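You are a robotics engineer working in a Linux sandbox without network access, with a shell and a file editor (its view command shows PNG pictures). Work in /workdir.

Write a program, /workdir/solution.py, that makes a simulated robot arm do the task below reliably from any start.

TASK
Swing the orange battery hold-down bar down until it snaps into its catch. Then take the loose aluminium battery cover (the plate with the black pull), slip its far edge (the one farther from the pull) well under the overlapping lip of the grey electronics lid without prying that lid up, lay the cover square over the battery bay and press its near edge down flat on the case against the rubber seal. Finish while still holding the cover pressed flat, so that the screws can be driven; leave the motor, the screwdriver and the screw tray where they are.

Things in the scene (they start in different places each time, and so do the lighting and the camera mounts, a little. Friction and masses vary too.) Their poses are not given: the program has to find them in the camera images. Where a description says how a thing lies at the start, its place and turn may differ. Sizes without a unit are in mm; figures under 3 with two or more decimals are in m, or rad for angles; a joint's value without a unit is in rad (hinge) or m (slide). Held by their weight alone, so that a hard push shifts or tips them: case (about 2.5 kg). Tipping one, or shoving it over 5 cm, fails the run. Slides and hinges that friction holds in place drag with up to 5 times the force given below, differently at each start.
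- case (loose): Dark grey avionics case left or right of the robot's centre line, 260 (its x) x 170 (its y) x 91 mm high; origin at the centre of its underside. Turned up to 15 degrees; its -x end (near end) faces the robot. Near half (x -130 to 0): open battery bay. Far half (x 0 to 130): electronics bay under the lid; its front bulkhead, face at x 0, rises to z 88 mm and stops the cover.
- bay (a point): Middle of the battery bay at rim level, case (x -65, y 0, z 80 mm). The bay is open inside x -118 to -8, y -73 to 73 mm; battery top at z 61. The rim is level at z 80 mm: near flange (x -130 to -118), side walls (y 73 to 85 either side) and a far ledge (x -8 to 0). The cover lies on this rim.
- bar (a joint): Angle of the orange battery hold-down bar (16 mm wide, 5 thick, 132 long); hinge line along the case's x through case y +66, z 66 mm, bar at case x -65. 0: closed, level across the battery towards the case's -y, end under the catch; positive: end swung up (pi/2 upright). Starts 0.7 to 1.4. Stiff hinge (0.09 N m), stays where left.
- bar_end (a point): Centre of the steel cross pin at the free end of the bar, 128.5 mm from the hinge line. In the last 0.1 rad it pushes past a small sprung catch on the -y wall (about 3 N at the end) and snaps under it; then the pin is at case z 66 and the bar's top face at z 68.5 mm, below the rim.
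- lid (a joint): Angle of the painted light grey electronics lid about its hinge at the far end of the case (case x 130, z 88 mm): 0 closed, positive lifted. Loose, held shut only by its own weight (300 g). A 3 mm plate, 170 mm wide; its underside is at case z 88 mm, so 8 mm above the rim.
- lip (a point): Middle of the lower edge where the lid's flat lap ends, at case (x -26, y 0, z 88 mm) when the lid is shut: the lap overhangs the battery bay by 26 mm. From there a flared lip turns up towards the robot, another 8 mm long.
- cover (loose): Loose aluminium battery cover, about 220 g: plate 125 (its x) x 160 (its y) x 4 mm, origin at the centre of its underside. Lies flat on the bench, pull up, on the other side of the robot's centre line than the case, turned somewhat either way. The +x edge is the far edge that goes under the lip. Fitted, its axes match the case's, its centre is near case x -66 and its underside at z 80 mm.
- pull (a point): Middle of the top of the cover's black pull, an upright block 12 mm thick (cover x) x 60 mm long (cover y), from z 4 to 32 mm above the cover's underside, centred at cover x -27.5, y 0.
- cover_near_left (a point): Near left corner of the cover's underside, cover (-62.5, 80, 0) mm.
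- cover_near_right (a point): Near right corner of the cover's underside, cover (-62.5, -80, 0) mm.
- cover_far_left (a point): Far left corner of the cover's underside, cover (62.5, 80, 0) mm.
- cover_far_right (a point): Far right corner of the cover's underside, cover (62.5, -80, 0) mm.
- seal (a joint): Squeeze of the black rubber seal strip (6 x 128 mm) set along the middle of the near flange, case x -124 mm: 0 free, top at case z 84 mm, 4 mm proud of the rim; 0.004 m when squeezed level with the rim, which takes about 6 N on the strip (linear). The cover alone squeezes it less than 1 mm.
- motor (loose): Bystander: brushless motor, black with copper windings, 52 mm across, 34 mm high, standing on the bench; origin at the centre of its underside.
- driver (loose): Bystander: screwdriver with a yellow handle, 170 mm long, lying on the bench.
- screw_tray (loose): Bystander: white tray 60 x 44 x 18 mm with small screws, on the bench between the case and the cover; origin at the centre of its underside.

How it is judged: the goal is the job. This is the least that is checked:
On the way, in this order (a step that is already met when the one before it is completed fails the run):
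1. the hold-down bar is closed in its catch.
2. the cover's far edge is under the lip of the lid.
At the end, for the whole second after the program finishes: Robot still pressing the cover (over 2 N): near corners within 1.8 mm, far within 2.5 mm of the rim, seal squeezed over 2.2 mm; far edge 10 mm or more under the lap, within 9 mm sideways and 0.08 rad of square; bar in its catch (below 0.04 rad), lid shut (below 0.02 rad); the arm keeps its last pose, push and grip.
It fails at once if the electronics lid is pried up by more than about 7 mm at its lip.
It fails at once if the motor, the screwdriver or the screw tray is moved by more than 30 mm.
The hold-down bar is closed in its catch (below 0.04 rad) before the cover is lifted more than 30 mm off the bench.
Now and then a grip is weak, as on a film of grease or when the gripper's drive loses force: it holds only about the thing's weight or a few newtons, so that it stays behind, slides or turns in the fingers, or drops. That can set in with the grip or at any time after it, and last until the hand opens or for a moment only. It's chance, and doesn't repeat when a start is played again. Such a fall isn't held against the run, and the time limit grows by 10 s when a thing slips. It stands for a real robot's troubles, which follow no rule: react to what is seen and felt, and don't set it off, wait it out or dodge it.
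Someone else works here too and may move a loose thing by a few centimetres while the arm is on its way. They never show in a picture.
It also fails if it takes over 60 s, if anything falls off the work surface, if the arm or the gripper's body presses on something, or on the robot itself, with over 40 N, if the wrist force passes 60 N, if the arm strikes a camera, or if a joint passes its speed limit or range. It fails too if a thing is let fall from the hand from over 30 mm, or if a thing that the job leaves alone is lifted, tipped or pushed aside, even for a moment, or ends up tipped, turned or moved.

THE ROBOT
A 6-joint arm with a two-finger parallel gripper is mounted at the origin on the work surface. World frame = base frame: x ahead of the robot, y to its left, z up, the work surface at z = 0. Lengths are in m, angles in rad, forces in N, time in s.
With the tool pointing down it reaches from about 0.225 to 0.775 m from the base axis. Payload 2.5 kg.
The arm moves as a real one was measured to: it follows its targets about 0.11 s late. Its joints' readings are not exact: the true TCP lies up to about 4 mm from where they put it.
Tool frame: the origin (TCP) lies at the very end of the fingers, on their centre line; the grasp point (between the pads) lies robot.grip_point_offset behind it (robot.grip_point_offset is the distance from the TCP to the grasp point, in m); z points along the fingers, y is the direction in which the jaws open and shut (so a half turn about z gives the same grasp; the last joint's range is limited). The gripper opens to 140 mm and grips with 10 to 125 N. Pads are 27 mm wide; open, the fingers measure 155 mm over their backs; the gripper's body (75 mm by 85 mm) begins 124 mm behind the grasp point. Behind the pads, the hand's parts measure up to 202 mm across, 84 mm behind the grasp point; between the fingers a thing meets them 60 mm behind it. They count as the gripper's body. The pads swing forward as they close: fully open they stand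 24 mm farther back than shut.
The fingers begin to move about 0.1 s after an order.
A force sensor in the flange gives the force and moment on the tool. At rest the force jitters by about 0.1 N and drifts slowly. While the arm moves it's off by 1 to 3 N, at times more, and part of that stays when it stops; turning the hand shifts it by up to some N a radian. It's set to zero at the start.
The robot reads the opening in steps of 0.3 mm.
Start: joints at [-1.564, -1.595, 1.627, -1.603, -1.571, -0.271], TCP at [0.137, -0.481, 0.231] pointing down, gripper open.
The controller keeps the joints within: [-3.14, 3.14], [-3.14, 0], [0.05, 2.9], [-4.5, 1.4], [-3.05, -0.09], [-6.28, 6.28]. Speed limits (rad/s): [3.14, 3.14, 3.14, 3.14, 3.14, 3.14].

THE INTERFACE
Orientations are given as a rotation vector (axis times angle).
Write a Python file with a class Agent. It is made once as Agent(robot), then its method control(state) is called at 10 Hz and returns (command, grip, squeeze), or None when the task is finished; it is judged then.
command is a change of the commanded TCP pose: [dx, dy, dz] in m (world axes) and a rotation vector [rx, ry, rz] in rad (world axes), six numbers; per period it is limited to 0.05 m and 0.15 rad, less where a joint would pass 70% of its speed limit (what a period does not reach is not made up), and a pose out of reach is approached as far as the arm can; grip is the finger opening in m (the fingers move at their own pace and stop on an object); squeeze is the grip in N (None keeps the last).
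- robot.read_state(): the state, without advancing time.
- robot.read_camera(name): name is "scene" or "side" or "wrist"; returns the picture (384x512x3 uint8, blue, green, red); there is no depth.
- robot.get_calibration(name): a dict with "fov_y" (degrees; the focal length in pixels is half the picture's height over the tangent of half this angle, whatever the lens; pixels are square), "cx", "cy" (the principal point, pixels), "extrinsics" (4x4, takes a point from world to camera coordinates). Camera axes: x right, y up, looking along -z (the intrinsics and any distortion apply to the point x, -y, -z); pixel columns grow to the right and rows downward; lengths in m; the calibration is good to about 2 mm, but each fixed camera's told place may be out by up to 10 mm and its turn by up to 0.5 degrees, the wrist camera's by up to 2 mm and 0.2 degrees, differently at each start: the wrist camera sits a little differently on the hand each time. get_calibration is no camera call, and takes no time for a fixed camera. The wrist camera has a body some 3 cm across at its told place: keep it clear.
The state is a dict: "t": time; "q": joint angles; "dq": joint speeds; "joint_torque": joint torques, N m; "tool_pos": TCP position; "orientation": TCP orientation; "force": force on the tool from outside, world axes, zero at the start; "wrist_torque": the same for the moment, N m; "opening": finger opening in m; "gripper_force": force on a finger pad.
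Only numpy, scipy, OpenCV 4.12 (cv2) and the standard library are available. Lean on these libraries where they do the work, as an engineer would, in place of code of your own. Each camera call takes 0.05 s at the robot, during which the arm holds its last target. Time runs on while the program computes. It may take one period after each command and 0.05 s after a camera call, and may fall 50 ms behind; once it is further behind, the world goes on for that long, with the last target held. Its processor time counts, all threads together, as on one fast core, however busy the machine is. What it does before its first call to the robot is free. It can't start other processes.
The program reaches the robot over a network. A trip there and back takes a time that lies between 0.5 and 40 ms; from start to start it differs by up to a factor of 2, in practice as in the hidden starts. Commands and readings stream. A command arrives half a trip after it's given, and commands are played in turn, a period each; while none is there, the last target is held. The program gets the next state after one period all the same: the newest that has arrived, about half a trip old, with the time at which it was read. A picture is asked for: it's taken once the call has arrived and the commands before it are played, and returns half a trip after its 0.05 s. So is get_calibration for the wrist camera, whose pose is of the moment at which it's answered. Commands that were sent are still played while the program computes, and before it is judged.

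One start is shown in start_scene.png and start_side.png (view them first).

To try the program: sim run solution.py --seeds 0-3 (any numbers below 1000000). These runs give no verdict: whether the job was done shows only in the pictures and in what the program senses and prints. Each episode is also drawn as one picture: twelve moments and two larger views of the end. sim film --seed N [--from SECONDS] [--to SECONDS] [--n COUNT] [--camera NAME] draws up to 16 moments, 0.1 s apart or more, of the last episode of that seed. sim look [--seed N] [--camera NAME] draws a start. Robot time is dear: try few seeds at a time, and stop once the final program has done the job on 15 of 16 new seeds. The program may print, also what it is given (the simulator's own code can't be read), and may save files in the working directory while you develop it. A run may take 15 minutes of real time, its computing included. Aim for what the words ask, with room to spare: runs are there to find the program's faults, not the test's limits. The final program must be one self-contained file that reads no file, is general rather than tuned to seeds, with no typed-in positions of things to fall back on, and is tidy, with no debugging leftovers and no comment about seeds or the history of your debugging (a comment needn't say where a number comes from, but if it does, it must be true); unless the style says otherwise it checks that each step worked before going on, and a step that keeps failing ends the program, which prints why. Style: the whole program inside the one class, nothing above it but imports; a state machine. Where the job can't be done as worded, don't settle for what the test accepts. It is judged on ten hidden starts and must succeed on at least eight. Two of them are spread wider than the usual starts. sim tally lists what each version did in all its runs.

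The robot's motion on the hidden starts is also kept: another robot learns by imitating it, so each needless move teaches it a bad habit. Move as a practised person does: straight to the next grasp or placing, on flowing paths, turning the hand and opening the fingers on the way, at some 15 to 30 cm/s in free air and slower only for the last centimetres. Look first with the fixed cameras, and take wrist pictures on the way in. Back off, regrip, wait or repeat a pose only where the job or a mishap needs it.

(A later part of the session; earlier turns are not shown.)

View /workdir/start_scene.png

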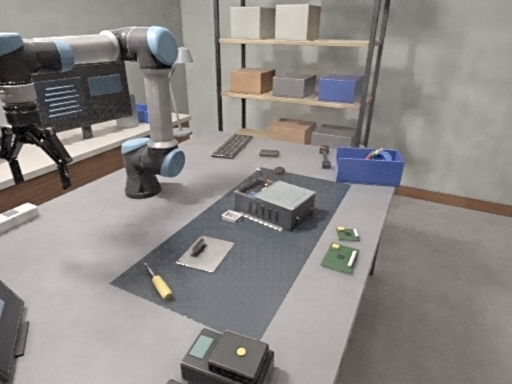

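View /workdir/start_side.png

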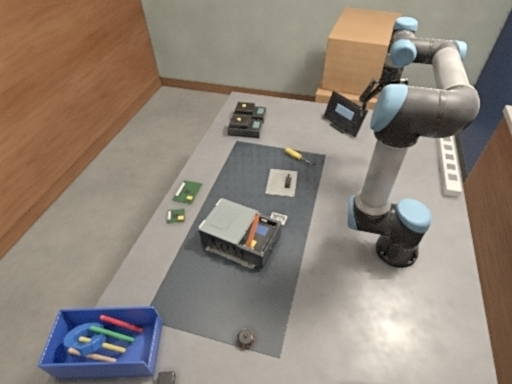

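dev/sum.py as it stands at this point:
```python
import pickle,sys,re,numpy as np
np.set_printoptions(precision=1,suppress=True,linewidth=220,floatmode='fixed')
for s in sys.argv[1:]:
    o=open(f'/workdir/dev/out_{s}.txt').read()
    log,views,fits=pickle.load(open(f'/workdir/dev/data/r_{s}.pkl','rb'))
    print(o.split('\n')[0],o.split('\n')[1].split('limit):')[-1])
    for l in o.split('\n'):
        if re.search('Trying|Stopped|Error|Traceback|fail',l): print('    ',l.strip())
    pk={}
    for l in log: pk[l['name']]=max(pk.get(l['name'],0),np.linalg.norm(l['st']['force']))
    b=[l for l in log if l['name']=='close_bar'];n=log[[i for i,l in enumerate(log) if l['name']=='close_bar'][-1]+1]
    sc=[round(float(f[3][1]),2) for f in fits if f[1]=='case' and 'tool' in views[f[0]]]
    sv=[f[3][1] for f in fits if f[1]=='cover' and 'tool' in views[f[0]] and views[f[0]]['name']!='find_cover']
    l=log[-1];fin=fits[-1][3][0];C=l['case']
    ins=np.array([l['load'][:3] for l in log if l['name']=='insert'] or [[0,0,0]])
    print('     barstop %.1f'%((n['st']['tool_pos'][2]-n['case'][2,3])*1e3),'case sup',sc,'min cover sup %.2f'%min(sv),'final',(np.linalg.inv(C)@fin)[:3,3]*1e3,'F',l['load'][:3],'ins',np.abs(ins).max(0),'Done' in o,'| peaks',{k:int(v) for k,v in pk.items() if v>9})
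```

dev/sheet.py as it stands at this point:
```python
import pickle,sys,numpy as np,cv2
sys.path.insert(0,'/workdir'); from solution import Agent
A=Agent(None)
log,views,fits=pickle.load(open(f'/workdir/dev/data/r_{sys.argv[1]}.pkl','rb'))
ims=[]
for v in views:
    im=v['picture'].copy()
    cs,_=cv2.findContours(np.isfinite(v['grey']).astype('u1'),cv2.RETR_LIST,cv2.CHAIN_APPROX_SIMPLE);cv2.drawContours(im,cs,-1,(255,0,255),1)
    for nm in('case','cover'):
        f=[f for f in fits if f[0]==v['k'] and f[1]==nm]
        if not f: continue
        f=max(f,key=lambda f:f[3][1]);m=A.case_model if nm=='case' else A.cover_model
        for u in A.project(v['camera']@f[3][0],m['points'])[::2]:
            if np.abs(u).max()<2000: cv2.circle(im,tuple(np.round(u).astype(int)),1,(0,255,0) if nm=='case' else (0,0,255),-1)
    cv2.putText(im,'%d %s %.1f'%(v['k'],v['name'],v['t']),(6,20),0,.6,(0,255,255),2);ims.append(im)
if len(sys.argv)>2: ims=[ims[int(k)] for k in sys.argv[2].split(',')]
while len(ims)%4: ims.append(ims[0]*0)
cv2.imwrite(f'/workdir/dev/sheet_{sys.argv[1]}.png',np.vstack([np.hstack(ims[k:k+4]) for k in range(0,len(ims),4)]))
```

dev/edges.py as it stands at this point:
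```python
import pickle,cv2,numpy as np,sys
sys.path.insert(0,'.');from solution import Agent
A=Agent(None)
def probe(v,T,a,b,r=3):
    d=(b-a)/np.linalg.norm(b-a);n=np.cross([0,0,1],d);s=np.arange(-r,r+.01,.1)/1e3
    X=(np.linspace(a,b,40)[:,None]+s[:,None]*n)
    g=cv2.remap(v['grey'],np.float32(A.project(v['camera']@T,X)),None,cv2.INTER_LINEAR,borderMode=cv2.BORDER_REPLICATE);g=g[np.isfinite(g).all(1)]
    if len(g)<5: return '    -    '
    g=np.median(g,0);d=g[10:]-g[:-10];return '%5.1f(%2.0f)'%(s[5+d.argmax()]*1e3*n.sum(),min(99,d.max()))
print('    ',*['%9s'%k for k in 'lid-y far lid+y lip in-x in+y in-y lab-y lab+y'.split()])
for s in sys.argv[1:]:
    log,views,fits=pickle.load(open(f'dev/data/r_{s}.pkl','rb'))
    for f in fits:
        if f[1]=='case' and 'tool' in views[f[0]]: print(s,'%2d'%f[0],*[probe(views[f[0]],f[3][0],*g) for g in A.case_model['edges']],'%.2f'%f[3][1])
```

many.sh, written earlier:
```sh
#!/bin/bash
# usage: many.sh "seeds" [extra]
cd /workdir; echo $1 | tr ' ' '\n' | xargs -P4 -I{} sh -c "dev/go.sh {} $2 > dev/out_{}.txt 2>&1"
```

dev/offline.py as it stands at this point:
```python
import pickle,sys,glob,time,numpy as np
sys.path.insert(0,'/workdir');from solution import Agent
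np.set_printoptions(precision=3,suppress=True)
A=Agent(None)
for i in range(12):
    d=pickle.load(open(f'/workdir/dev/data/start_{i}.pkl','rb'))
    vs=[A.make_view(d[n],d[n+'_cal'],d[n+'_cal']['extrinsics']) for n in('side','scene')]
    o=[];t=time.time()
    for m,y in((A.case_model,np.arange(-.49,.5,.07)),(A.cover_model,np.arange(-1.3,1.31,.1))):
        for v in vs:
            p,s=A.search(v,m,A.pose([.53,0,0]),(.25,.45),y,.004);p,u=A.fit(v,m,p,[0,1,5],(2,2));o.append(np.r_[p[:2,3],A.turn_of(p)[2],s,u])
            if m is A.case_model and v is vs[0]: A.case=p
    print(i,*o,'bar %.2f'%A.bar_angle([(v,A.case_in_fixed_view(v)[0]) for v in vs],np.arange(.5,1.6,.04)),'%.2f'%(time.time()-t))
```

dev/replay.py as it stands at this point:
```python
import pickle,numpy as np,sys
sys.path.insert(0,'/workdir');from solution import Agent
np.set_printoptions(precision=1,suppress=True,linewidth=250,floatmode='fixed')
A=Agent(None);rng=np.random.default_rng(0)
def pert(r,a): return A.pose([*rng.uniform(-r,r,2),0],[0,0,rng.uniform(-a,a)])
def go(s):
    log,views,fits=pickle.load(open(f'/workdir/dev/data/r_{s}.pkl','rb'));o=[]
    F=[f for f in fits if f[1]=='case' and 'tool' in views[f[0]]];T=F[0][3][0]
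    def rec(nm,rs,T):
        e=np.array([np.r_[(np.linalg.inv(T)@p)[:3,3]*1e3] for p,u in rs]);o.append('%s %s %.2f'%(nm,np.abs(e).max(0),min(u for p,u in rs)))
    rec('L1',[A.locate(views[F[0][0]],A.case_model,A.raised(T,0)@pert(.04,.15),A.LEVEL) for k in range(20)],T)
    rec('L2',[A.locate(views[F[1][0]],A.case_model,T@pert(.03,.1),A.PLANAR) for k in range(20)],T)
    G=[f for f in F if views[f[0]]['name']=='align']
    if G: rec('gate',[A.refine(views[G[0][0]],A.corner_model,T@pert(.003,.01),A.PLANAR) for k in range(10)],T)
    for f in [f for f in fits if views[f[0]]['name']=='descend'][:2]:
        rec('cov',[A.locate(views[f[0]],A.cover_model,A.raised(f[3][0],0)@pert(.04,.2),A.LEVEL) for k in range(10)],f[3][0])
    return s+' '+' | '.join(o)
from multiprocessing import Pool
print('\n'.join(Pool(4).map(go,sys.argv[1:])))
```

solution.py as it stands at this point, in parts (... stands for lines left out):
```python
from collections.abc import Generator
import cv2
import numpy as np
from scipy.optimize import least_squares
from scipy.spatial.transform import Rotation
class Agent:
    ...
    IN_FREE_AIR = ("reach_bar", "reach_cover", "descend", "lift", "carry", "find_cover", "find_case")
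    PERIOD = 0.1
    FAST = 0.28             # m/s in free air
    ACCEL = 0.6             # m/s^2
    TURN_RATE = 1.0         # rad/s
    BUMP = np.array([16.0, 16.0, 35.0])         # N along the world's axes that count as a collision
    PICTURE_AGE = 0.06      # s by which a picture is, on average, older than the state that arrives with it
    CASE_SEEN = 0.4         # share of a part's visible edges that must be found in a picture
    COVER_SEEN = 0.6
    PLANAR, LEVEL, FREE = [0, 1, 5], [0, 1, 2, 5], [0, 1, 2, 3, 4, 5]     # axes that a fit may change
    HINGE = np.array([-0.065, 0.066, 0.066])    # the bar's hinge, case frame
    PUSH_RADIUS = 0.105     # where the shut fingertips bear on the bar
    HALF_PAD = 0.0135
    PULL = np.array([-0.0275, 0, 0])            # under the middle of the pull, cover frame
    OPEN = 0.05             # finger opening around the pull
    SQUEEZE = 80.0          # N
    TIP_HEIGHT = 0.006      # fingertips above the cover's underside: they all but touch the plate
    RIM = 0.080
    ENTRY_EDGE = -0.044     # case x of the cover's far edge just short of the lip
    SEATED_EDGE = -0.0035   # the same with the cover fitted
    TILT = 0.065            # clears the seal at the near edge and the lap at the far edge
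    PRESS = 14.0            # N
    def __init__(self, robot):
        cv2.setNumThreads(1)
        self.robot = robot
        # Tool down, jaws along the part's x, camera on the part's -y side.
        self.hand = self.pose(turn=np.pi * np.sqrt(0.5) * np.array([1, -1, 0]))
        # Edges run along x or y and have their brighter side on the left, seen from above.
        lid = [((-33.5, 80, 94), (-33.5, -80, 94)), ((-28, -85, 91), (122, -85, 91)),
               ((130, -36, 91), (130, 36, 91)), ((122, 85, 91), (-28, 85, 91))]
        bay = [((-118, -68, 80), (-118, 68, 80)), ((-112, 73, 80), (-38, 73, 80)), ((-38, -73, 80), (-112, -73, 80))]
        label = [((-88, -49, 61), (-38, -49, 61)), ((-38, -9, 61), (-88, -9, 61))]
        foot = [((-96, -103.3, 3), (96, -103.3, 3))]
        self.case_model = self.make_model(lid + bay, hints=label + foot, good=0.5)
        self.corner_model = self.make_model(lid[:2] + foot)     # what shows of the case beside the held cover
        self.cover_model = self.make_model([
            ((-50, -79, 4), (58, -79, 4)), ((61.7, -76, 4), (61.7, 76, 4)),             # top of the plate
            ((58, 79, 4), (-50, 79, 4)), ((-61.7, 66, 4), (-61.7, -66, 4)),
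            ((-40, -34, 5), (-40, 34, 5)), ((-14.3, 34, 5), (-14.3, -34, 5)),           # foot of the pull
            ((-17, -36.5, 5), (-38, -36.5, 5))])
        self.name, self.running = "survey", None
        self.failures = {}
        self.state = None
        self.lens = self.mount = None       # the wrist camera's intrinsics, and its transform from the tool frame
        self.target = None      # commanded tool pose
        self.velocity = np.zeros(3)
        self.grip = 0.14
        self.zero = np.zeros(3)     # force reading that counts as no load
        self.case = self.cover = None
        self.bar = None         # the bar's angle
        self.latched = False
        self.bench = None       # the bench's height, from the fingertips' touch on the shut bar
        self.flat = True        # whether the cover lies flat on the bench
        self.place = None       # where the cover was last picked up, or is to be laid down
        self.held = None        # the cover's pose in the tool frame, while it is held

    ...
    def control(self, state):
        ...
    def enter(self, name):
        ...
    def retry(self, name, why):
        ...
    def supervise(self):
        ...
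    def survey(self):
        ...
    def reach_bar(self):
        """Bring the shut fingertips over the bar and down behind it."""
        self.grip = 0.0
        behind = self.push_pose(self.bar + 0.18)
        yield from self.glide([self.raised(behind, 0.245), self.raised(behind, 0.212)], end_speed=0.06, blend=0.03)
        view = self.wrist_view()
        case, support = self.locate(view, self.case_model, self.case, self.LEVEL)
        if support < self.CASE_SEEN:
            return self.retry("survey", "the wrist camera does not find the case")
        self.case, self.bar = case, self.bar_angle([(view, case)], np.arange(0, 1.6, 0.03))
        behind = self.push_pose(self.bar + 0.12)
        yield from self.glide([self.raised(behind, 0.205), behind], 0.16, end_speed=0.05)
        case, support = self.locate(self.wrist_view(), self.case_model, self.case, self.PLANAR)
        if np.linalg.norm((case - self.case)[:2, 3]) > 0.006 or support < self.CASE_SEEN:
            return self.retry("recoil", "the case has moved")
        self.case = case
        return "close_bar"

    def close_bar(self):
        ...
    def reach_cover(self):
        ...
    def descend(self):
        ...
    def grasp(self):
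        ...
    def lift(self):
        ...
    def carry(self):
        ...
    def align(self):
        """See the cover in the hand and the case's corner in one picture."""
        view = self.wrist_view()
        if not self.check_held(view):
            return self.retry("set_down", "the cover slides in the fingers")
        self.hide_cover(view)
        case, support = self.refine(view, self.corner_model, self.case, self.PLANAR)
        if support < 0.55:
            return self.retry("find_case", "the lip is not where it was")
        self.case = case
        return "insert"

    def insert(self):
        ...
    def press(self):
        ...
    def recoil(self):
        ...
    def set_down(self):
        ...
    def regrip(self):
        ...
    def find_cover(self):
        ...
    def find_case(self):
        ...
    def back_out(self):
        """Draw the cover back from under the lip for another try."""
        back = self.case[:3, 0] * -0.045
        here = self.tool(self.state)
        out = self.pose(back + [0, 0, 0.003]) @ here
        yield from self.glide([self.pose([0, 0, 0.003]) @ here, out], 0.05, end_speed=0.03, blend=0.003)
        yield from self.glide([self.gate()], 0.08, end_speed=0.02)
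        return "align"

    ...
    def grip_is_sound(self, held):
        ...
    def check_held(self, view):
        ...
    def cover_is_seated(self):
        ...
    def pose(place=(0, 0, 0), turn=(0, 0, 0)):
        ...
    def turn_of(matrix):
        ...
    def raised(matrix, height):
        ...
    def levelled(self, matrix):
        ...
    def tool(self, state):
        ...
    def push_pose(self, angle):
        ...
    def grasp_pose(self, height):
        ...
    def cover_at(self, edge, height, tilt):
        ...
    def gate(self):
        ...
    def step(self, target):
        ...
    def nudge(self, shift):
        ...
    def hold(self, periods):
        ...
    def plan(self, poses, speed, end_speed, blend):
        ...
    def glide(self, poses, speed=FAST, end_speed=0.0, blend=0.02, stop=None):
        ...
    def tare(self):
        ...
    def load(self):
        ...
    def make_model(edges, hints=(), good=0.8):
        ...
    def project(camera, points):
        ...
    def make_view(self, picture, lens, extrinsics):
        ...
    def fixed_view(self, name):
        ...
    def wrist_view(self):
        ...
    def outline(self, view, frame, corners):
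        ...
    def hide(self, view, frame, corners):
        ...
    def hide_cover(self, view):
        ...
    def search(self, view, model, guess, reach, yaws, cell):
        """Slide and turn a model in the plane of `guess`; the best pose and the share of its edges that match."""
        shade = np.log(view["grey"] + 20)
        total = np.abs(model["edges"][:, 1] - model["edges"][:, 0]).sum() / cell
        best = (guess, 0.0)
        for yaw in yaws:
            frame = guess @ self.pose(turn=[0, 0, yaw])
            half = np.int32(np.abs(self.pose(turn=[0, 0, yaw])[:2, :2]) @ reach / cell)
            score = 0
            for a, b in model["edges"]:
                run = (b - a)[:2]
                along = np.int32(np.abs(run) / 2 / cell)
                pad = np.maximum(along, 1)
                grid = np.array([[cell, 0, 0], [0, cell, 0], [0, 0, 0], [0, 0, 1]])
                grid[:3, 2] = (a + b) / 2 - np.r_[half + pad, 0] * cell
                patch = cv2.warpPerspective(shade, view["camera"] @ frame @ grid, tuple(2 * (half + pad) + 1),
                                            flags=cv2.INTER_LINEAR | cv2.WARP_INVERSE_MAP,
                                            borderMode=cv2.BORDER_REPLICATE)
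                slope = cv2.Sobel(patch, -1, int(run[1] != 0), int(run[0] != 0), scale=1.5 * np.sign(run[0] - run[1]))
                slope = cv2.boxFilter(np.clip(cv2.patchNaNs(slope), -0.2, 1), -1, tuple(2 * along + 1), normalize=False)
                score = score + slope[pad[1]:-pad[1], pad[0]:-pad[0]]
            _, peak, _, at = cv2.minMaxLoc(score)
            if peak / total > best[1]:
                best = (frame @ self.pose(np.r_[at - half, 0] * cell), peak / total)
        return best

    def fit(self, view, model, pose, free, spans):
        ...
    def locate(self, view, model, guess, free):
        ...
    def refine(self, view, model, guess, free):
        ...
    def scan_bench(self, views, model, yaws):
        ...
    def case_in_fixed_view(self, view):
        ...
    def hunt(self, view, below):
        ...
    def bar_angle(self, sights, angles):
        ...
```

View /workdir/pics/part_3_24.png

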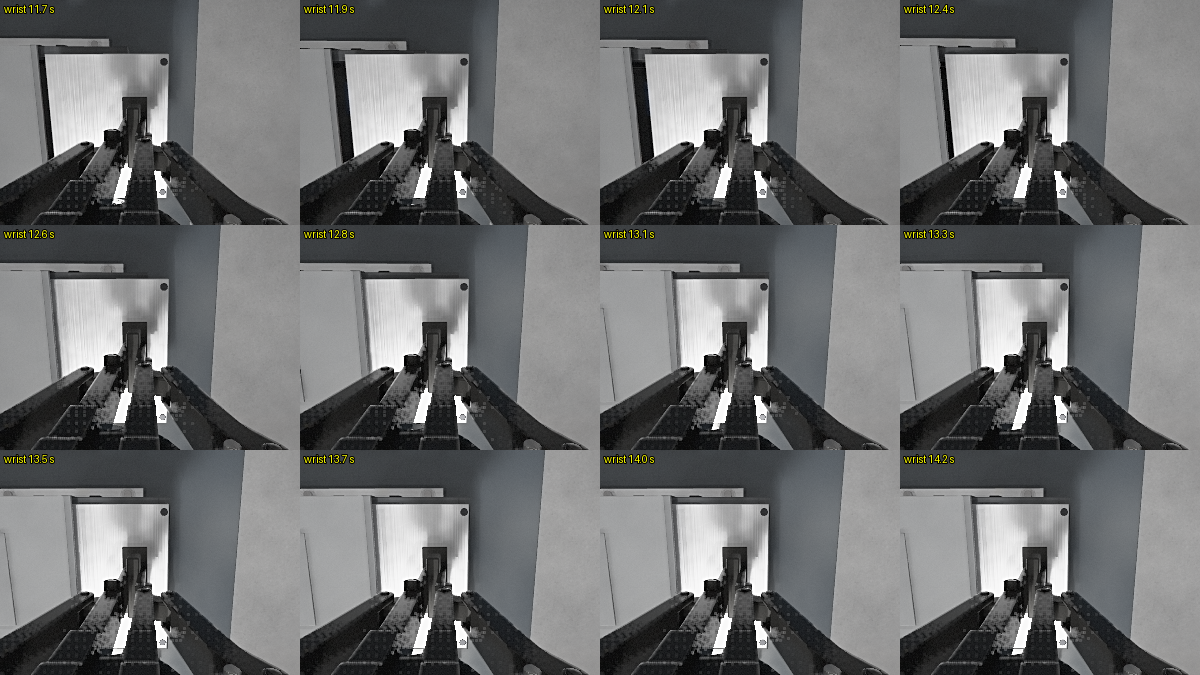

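```bash
cd /workdir; cat > dev/fault.py <<'E'
_cb=Agent.close_bar; _cs=Agent.cover_is_seated
def _c(s):
    if not hasattr(s,'_f'): s._f=1; s.case[2,3]+=.012
    return _cb(s)
def _s(s):
    if not hasattr(s,'_g'): s._g=1; return False
    return _cs(s)
Agent.close_bar=_c; Agent.cover_is_seated=_s
E
dev/many.sh 25 dev/fault.py; cut -c1-120 dev/out_25.txt; python3 dev/sum.py 25 | tail -1
```

```text
seed 25: ran (24.97 s, 0.12 s of it while the program computed)
  peaks (forces smoothed over 0.04 s; joint_speed as a share of its limit): {'wrist_N': 17.88, 'joint_speed': 0.38}
  printed:
       0.00 v0 fit case [520.1 169.1   0. ] [ 0.     0.    -0.069] sup 0.83 
       0.00 v0 fit cover [ 569.6 -129.5    0. ] [0.   0.   0.67] sup 0.75 
       0.00 v0 fit case [520.1 169.1   0. ] [ 0.     0.    -0.069] sup 0.82 
       0.00 v1 fit case [531.4 149.5   0. ] [ 0.     0.    -0.089] sup 0.55 
       bar 1.02
    0.00 -> reach_bar
       3.62 v2 fit case [525.3 164.3  -1.9] [ 0.     0.    -0.063] sup 0.70 
       bar 0.99
       4.30 v3 fit case [528.  164.6  -1.9] [ 0.     0.    -0.062] sup 0.43 
    4.30 -> close_bar
    Trying again: the bar did not stop in its catch.
    7.08 -> recoil
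    8.28 -> reach_bar
       9.08 v4 fit case [525.2 164.4  -1.7] [ 0.     0.    -0.064] sup 0.63 
       bar 0.15
       10.47 v5 fit case [525.7 164.9  -1.7] [ 0.     0.    -0.066] sup 0.55 
    10.47 -> close_bar
    11.66 -> reach_cover
       13.56 v6 fit cover [ 573.9 -130.7    0.7] [0.    0.    0.684] sup 1.00 
    13.56 -> descend
       14.04 v7 fit cover [ 5.740e+02 -1.312e+02  1.000e-01] [0.    0.    0.683] sup 1.00 
    14.04 -> grasp
       15.13 v8 fit cover [ 575.  -131.3   -2.9] [0.    0.    0.685] sup 1.00 
    15.13 -> lift
       15.62 v9 fit cover [ 574.4 -131.    16.7] [0.004 0.002 0.685] sup 1.00 ('held', array([-0.1, -0. ,  0.3]), array(
    15.62 -> carry
       17.60 v10 fit cover [414.3 169.2 108. ] [ 0.012  0.065 -0.063] sup 1.00 ('held', array([-0.1,  0.2,  0.8]), array
       17.60 v10 fit case [526.2 164.8  -2.9] [ 0.     0.    -0.065] sup 0.93 
    17.60 -> insert
    18.79 -> press
    Trying again: the cover is not seated.
    19.89 -> back_out
       21.29 v11 fit cover [413.7 172.4  95.4] [ 0.007  0.05  -0.065] sup 0.98 ('held', array([-0. ,  0.2,  0.7]), array
       21.29 v11 fit case [524.  165.6  -2.9] [ 0.     0.    -0.065] sup 0.90 
    21.29 -> insert
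    22.57 -> press
       23.57 v12 fit cover [458.2 169.9  78.2] [ 0.    -0.001 -0.067] sup 1.00 ('held', array([-0.2, -0. ,  0.5]), array
    Done: the bar is latched and the cover is held flat under the lip.
    23.57 -> None
seed 25 drawn, picture: /workdir/pics/film_50_25.png
1 run
     barstop 67.4 case sup [0.7, 0.43, 0.63, 0.55, 0.93, 0.9] min cover sup 0.98 final [-66.0   0.1  81.1] F [-4.9 -0.4 15.8] ins [1.3 1.6 1.6] True | peaks {'reach_cover': 18, 'grasp': 17, 'press': 15, 'back_out': 12, None: 16}
```

```bash
cd /workdir; python3 dev/sheet.py 25 2,3,4,5; python3 dev/edges.py 25 23 15
```

View /workdir/dev/sheet_25.png

```text
         lid-y       far     lid+y       lip      in-x      in+y      in-y     lab-y     lab+y
25  2   0.0(74)  -2.1(69)  -0.0(55)   0.1(54)   2.5(21)   0.8(22)   0.1(41)   0.2(21)   0.3( 9)  -0.9(58) 0.70
25  3   2.5( 2)  -0.1(80)     -      -0.7( 0)   1.3(29)     -       1.7(43)   1.2(22)  -0.2(21)   1.9(69) 0.43
25  4   0.2(66)  -2.5(54)  -0.0(53)  -0.2(48)   2.5(28)   0.5(22)  -0.2(39)   0.2(13)   0.5(14)  -0.6(58) 0.63
25  5   0.3(99)   0.0(99)     -         -       2.5(32)     -       0.1(72)   0.4(17)     -       0.0(79) 0.55
25 10   0.0(74)   0.6(25)     -         -         -         -         -         -         -      -0.1(84) 0.93
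25 11   1.6(66)  -1.8(19)     -         -         -         -         -         -         -      -0.2(86) 0.90
23  2   0.0(63)  -0.1(17)  -0.0(43)  -0.1(37)   1.5(26)     -      -0.0(37)  -0.9(18)  -0.8(16)  -0.4(67) 0.72
23  3   0.1(82)  -1.5( 1)     -       0.2(42)   1.9(30)     -       0.3(41)  -0.9(20)  -0.6(20)  -0.4(82) 0.58
23  8  -0.1(59)   0.1(16)     -         -         -         -         -         -         -       0.1(90) 0.93
15  2   0.3(55)  -0.1(25)  -0.3(29)   0.2(57)   2.5(21)   0.1(22)  -0.1(33)   0.6(15)   0.3(16)  -1.4(23) 0.68
15  3   0.0(65)   0.0(36)     -       0.1(42)   2.5(23)   0.8(22)  -0.2(39)   0.7(18)  -0.0(25)  -0.3(35) 0.58
15 14     -       0.0(23)     -         -         -         -         -         -         -       0.2(78) 0.18
15 16     -       1.3( 1)     -         -         -         -         -         -         -       0.1(80) 0.17
```

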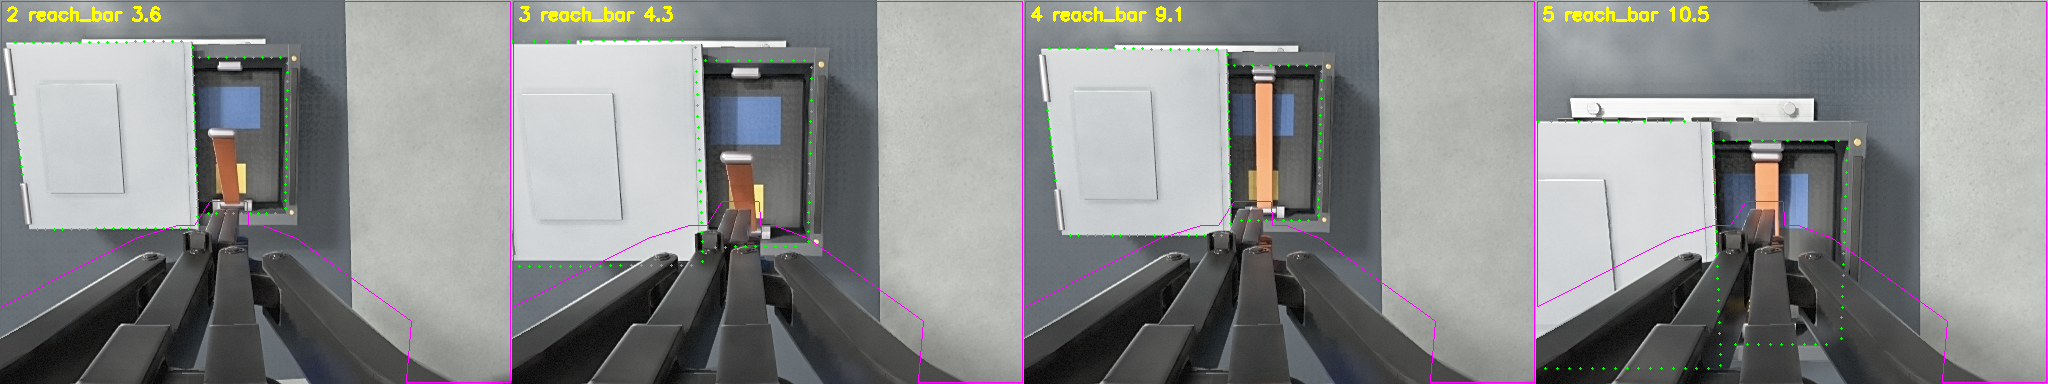

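```bash
cd /workdir; python3 - <<'E'
s=open('solution.py').read()
def rep(a,b):
    global s
    assert s.count(a)==1,(a,s.count(a)); s=s.replace(a,b)
rep("bay = [((-118, -68, 80), (-118, 68, 80)), ","bay = [")
rep('''        self.case = case
        return "insert"''','''        # A picture taken on the move is no better than the earlier ones, unless the case has really shifted.
        move = np.linalg.inv(self.case) @ case
        share = 0.5 if np.linalg.norm(move[:3, 3]) < 0.004 else 1.0
        self.case = self.case @ self.pose(share * move[:3, 3], share * self.turn_of(move))
        return "insert"''')
rep('''        yield from self.glide([self.gate()], 0.08, end_speed=0.02)
''','''        yield from self.glide([self.gate()], 0.08)
        yield from self.hold(2)
''')
open('solution.py','w').write(s)
E
python3 dev/replay.py 3 4 5 6 7 8 9 10 11 13 14 15 16 17 18 20 21 22 23 24 25 | cut -d'|' -f1-2; sed -i 's/A.case_in_fixed_view(v)\[0\]/A.case_in_fixed_view(v)/' dev/offline.py; python3 dev/offline.py | cut -c1-78,146-
```

```text
3 L1 [0.1 0.1 0.1] 1.00 | L2 [0.8 0.0 0.0] 0.69 
4 L1 [0.1 0.3 0.3] 0.74 | L2 [8.1 0.0 0.0] 0.79 
5 L1 [0.1 0.1 0.1] 0.79 | L2 [0.3 0.2 0.0] 0.69 
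6 L1 [0.0 0.0 0.1] 0.83 | L2 [0.2 0.5 0.0] 0.60 
7 L1 [0.1 0.1 0.2] 0.88 | L2 [0.5 0.2 0.0] 0.95 
8 L1 [0.0 0.0 0.1] 0.90 | L2 [8.4 0.1 0.0] 0.65 
9 L1 [7.9 0.2 0.3] 0.64 | L2 [0.7 0.6 0.0] 0.98 
10 L1 [0.2 0.1 0.6] 0.97 | L2 [0.0 0.3 0.0] 0.95 
11 L1 [0.1 0.0 0.2] 1.00 | L2 [0.4 0.6 0.0] 1.00 
13 L1 [0.0 0.0 0.1] 0.95 | L2 [0.9 0.9 0.0] 0.58 
14 L1 [0.0 0.0 0.0] 0.74 | L2 [0.9 0.4 0.0] 0.99 
15 L1 [0.0 0.0 0.0] 1.00 | L2 [0.4 0.3 0.0] 1.00 
16 L1 [0.2 0.0 0.8] 0.73 | L2 [0.9 0.1 0.0] 0.57 
17 L1 [0.1 0.0 0.3] 0.93 | L2 [0.8 0.1 0.0] 0.57 
18 L1 [0.1 0.0 0.1] 0.68 | L2 [0.5 0.3 0.0] 0.93 
20 L1 [0.3 0.0 0.6] 0.64 | L2 [0.2 0.2 0.0] 0.68 
21 L1 [0.1 0.0 0.6] 0.71 | L2 [0.5 0.1 0.0] 1.00 
22 L1 [0.0 0.0 0.0] 0.99 | L2 [0.6 0.2 0.0] 1.00 
23 L1 [0.0 0.0 0.0] 0.81 | L2 [0.7 0.6 0.0] 0.61 
24 L1 [0.0 0.0 0.0] 1.00 | L2 [0.6 0.6 0.0] 0.97 
25 L1 [0.0 0.0 0.0] 0.75 | L2 [0.4 0.5 0.0] 0.68 
0 [ 0.538  0.217 -0.248  0.721  0.817] [ 0.538  0.235 -0.295  0.6    0.553] [ 523] bar 1.38 0.73
1 [ 0.527 -0.268  0.251  0.635  0.632] [ 0.545 -0.272  0.237  0.752  0.683] [ 881] bar 0.82 0.77
2 [ 0.569  0.195 -0.209  0.691  0.8  ] [ 0.551  0.202 -0.223  0.846  0.605] [ 798] bar 0.98 0.82
3 [ 0.551 -0.142  0.064  0.679  0.623] [ 0.553 -0.145  0.039  0.902  0.921] [ 613] bar 0.94 0.80
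4 [ 0.624  0.131 -0.21   0.708  0.617] [ 0.615  0.137 -0.25   0.788  0.783] [ 706] bar 1.06 0.72
5 [ 0.501 -0.239 -0.085  0.619  0.754] [ 0.498 -0.25  -0.125  0.778  0.717] [ 761] bar 0.94 0.73
6 [ 0.593  0.199 -0.066  0.73   0.807] [ 0.587  0.204 -0.082  0.787  0.8  ] [ 908] bar 0.62 0.72
7 [ 0.515 -0.192 -0.118  0.667  0.825] [ 0.505 -0.186 -0.16   0.857  0.583] [0.78 0.74
8 [0.525 0.203 0.15  0.757 0.947] [0.549 0.189 0.138 0.681 0.733] [ 0.559 -0.3.58 0.74
9 [ 0.609 -0.069  0.152  0.653  0.816] [ 0.603 -0.084  0.111  0.721  0.55 ] [0.58 0.82
10 [ 0.604  0.227 -0.175  0.673  0.75 ] [ 0.613  0.231 -0.217  0.576  0.632] [.523] bar 1.14 0.77
11 [ 0.479  0.288 -0.236  0.697  0.851] [ 0.464  0.276 -0.32   0.626  0.553] [.798] bar 1.22 0.62
```

```bash
cd /workdir; python3 - <<'E'
s=open('solution.py').read()
def rep(a,b):
    global s
    assert s.count(a)==1,(a,s.count(a)); s=s.replace(a,b)
rep("        foot = [","        flange = [((-118, -68, 80), (-118, 68, 80))]\n        foot = [")
rep("hints=label + foot","hints=label + flange + foot")
rep('''scale=1.5 * np.sign(run[0] - run[1]))
                slope = cv2.boxFilter(np.clip(cv2.patchNaNs(slope), -0.2, 1), -1, tuple(2 * along + 1), normalize=False)''','''scale=np.sign(run[0] - run[1]))
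                slope = np.maximum(np.tanh(cv2.patchNaNs(slope)), -0.2)
                slope = cv2.boxFilter(slope, -1, tuple(2 * along + 1), normalize=False)''')
open('solution.py','w').write(s)
E
sed -i 's/T@pert(.003,.01)/T@pert(.005,.01)/' dev/replay.py
python3 dev/replay.py 3 4 5 6 7 8 9 10 11 13 14 16 17 21 22 23 24 25 ; python3 dev/offline.py
```

```text
3 L1 [0.1 0.1 0.1] 1.00 | L2 [0.8 0.0 0.0] 0.69 | gate [0.4 1.2 0.0] 0.59 | cov [0.3 1.1 4.3] 1.00 | cov [0.5 0.8 3.5] 1.00
4 L1 [0.1 0.3 0.3] 0.74 | L2 [0.4 0.0 0.0] 0.79 | gate [0.6 0.3 0.0] 0.98 | cov [0.6 0.7 4.3] 1.00 | cov [0.5 0.9 3.5] 1.00
5 L1 [0.1 0.1 0.1] 0.79 | L2 [0.3 0.2 0.0] 0.69 | gate [0.1 2.0 0.0] 0.95 | cov [0.5 0.8 4.3] 1.00 | cov [0.5 0.8 3.5] 1.00
6 L1 [0.0 0.0 0.1] 0.83 | L2 [0.2 0.5 0.0] 0.60 | gate [0.2 0.2 0.0] 0.97 | cov [0.0 0.0 0.0] 1.00 | cov [0.0 0.0 0.0] 1.00
7 L1 [0.1 0.1 0.2] 0.88 | L2 [0.5 0.2 0.0] 0.95 | gate [0.7 1.6 0.0] 1.00 | cov [0.0 0.0 0.0] 1.00 | cov [0.0 0.0 0.0] 1.00
8 L1 [0.0 0.0 0.1] 0.90 | L2 [0.7 0.1 0.0] 0.65 | gate [0.0 0.5 0.0] 0.95 | cov [0.0 0.0 0.0] 1.00 | cov [0.0 0.0 0.1] 0.74
9 L1 [0.1 0.2 0.3] 0.84 | L2 [0.7 0.6 0.0] 0.98 | gate [0.6 2.0 0.0] 1.00 | cov [0.0 0.0 0.0] 1.00 | cov [0.0 0.0 0.0] 0.88
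10 L1 [0.2 0.1 0.6] 0.97 | L2 [0.0 0.3 0.0] 0.95 | cov [0.0 0.0 0.0] 1.00 | cov [0.0 0.0 0.0] 1.00
11 L1 [0.1 0.0 0.2] 1.00 | L2 [0.4 0.6 0.0] 1.00 | gate [0.4 0.9 0.0] 0.93 | cov [0.0 0.0 0.0] 1.00 | cov [0.0 0.0 0.0] 1.00
13 L1 [0.0 0.0 0.1] 0.95 | L2 [0.9 0.9 0.0] 0.58 | gate [0.1 1.9 0.0] 1.00 | cov [0.0 0.0 0.0] 1.00 | cov [0.0 0.0 0.0] 1.00
14 L1 [0.0 0.0 0.0] 0.74 | L2 [0.9 0.4 0.0] 0.99 | gate [1.4 1.5 0.0] 0.00 | cov [0.0 0.0 0.0] 1.00 | cov [0.0 0.0 0.0] 0.85
16 L1 [0.2 0.0 0.8] 0.73 | L2 [0.9 0.1 0.0] 0.57 | gate [0.5 1.4 0.0] 0.91 | cov [0.0 0.1 0.0] 1.00 | cov [0.0 0.0 0.0] 1.00
17 L1 [0.1 0.0 0.3] 0.93 | L2 [0.8 0.1 0.0] 0.57 | gate [0.9 0.2 0.0] 1.00 | cov [0.0 0.0 0.0] 1.00 | cov [0.0 0.0 0.0] 1.00
21 L1 [0.1 0.0 0.4] 0.71 | L2 [0.5 0.1 0.0] 1.00 | gate [0.3 0.4 0.0] 1.00 | cov [0.0 0.0 0.0] 0.94 | cov [0.0 0.0 0.0] 1.00
22 L1 [0.0 0.0 0.0] 0.99 | L2 [0.6 0.2 0.0] 1.00 | gate [1.0 1.2 0.0] 1.00 | cov [0.0 0.0 0.0] 1.00 | cov [0.0 0.0 0.0] 1.00
23 L1 [0.0 0.0 0.0] 0.81 | L2 [0.7 0.6 0.0] 0.61 | gate [1.8 0.1 0.0] 0.93 | cov [0.0 0.0 0.0] 1.00 | cov [0.0 0.0 0.0] 1.00
24 L1 [0.0 0.0 0.0] 1.00 | L2 [0.6 0.6 0.0] 0.97 | gate [0.2 2.1 0.0] 1.00 | cov [0.0 0.0 0.0] 1.00 | cov [0.0 0.0 0.0] 1.00
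25 L1 [0.0 0.0 0.0] 0.75 | L2 [0.4 0.5 0.0] 0.68 | gate [0.4 0.7 0.0] 0.93 | cov [0.0 0.0 0.0] 1.00 | cov [0.0 0.0 0.0] 1.00
0 [ 0.538  0.217 -0.248  0.581  0.817] [ 0.538  0.235 -0.297  0.456  0.544] [ 0.577 -0.176  0.483  0.853  1.   ] [ 0.577 -0.169  0.482  0.39   0.523] bar 1.38 0.86
1 [ 0.528 -0.268  0.251  0.466  0.754] [ 0.536 -0.275  0.223  0.645  0.467] [ 0.588  0.12  -0.134  0.901  0.927] [ 0.592  0.116 -0.138  0.629  0.881] bar 0.86 0.86
2 [ 0.569  0.195 -0.209  0.517  0.8  ] [ 0.551  0.202 -0.224  0.626  0.588] [ 0.524 -0.238 -0.302  0.75   0.984] [ 0.51  -0.245 -0.315  0.73   0.798] bar 0.98 0.85
3 [ 0.551 -0.142  0.064  0.468  0.632] [ 0.553 -0.145  0.039  0.669  0.921] [ 0.601  0.122 -0.231  0.846  0.565] [ 0.602  0.117 -0.247  0.448  0.613] bar 0.94 0.84
4 [ 0.624  0.131 -0.209  0.539  0.617] [ 0.615  0.137 -0.25   0.559  0.783] [ 0.538 -0.193 -0.233  0.81   0.968] [ 0.529 -0.194 -0.273  0.644  0.706] bar 1.06 0.72
5 [ 0.501 -0.239 -0.085  0.423  0.763] [ 0.498 -0.25  -0.125  0.693  0.683] [ 0.609  0.15  -0.697  0.813  0.862] [ 0.607  0.136 -0.721  0.621  0.771] bar 0.94 0.75
6 [ 0.593  0.199 -0.066  0.657  0.807] [ 0.587  0.204 -0.08   0.578  0.783] [ 0.597 -0.202  0.084  0.847  1.   ] [ 0.593 -0.201  0.093  0.88   0.908] bar 0.62 0.84
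7 [ 0.515 -0.192 -0.117  0.43   0.833] [ 0.505 -0.186 -0.16   0.609  0.6  ] [0.494 0.156 0.43  0.905 0.952] [0.488 0.162 0.41  0.616 1.   ] bar 0.78 0.85
8 [0.525 0.203 0.15  0.604 0.947] [0.549 0.189 0.137 0.513 0.717] [ 0.559 -0.306 -0.429  0.705  0.734] [ 0.577 -0.303 -0.428  0.71   0.752] bar 0.58 0.78
9 [ 0.609 -0.069  0.152  0.468  0.816] [ 0.603 -0.084  0.111  0.669  0.55 ] [0.529 0.169 0.506 0.912 0.952] [0.518 0.17  0.468 0.46  0.452] bar 0.62 0.89
10 [ 0.604  0.227 -0.175  0.458  0.767] [ 0.613  0.231 -0.217  0.431  0.632] [ 0.514 -0.286 -0.043  0.742  0.935] [ 0.517 -0.297 -0.041  0.616  0.468] bar 1.14 1.01
11 [ 0.479  0.288 -0.236  0.484  0.851] [ 0.464  0.276 -0.32   0.517  0.553] [ 0.495 -0.176 -0.608  0.725  0.716] [ 0.477 -0.183 -0.611  0.71   0.798] bar 1.22 0.80
```

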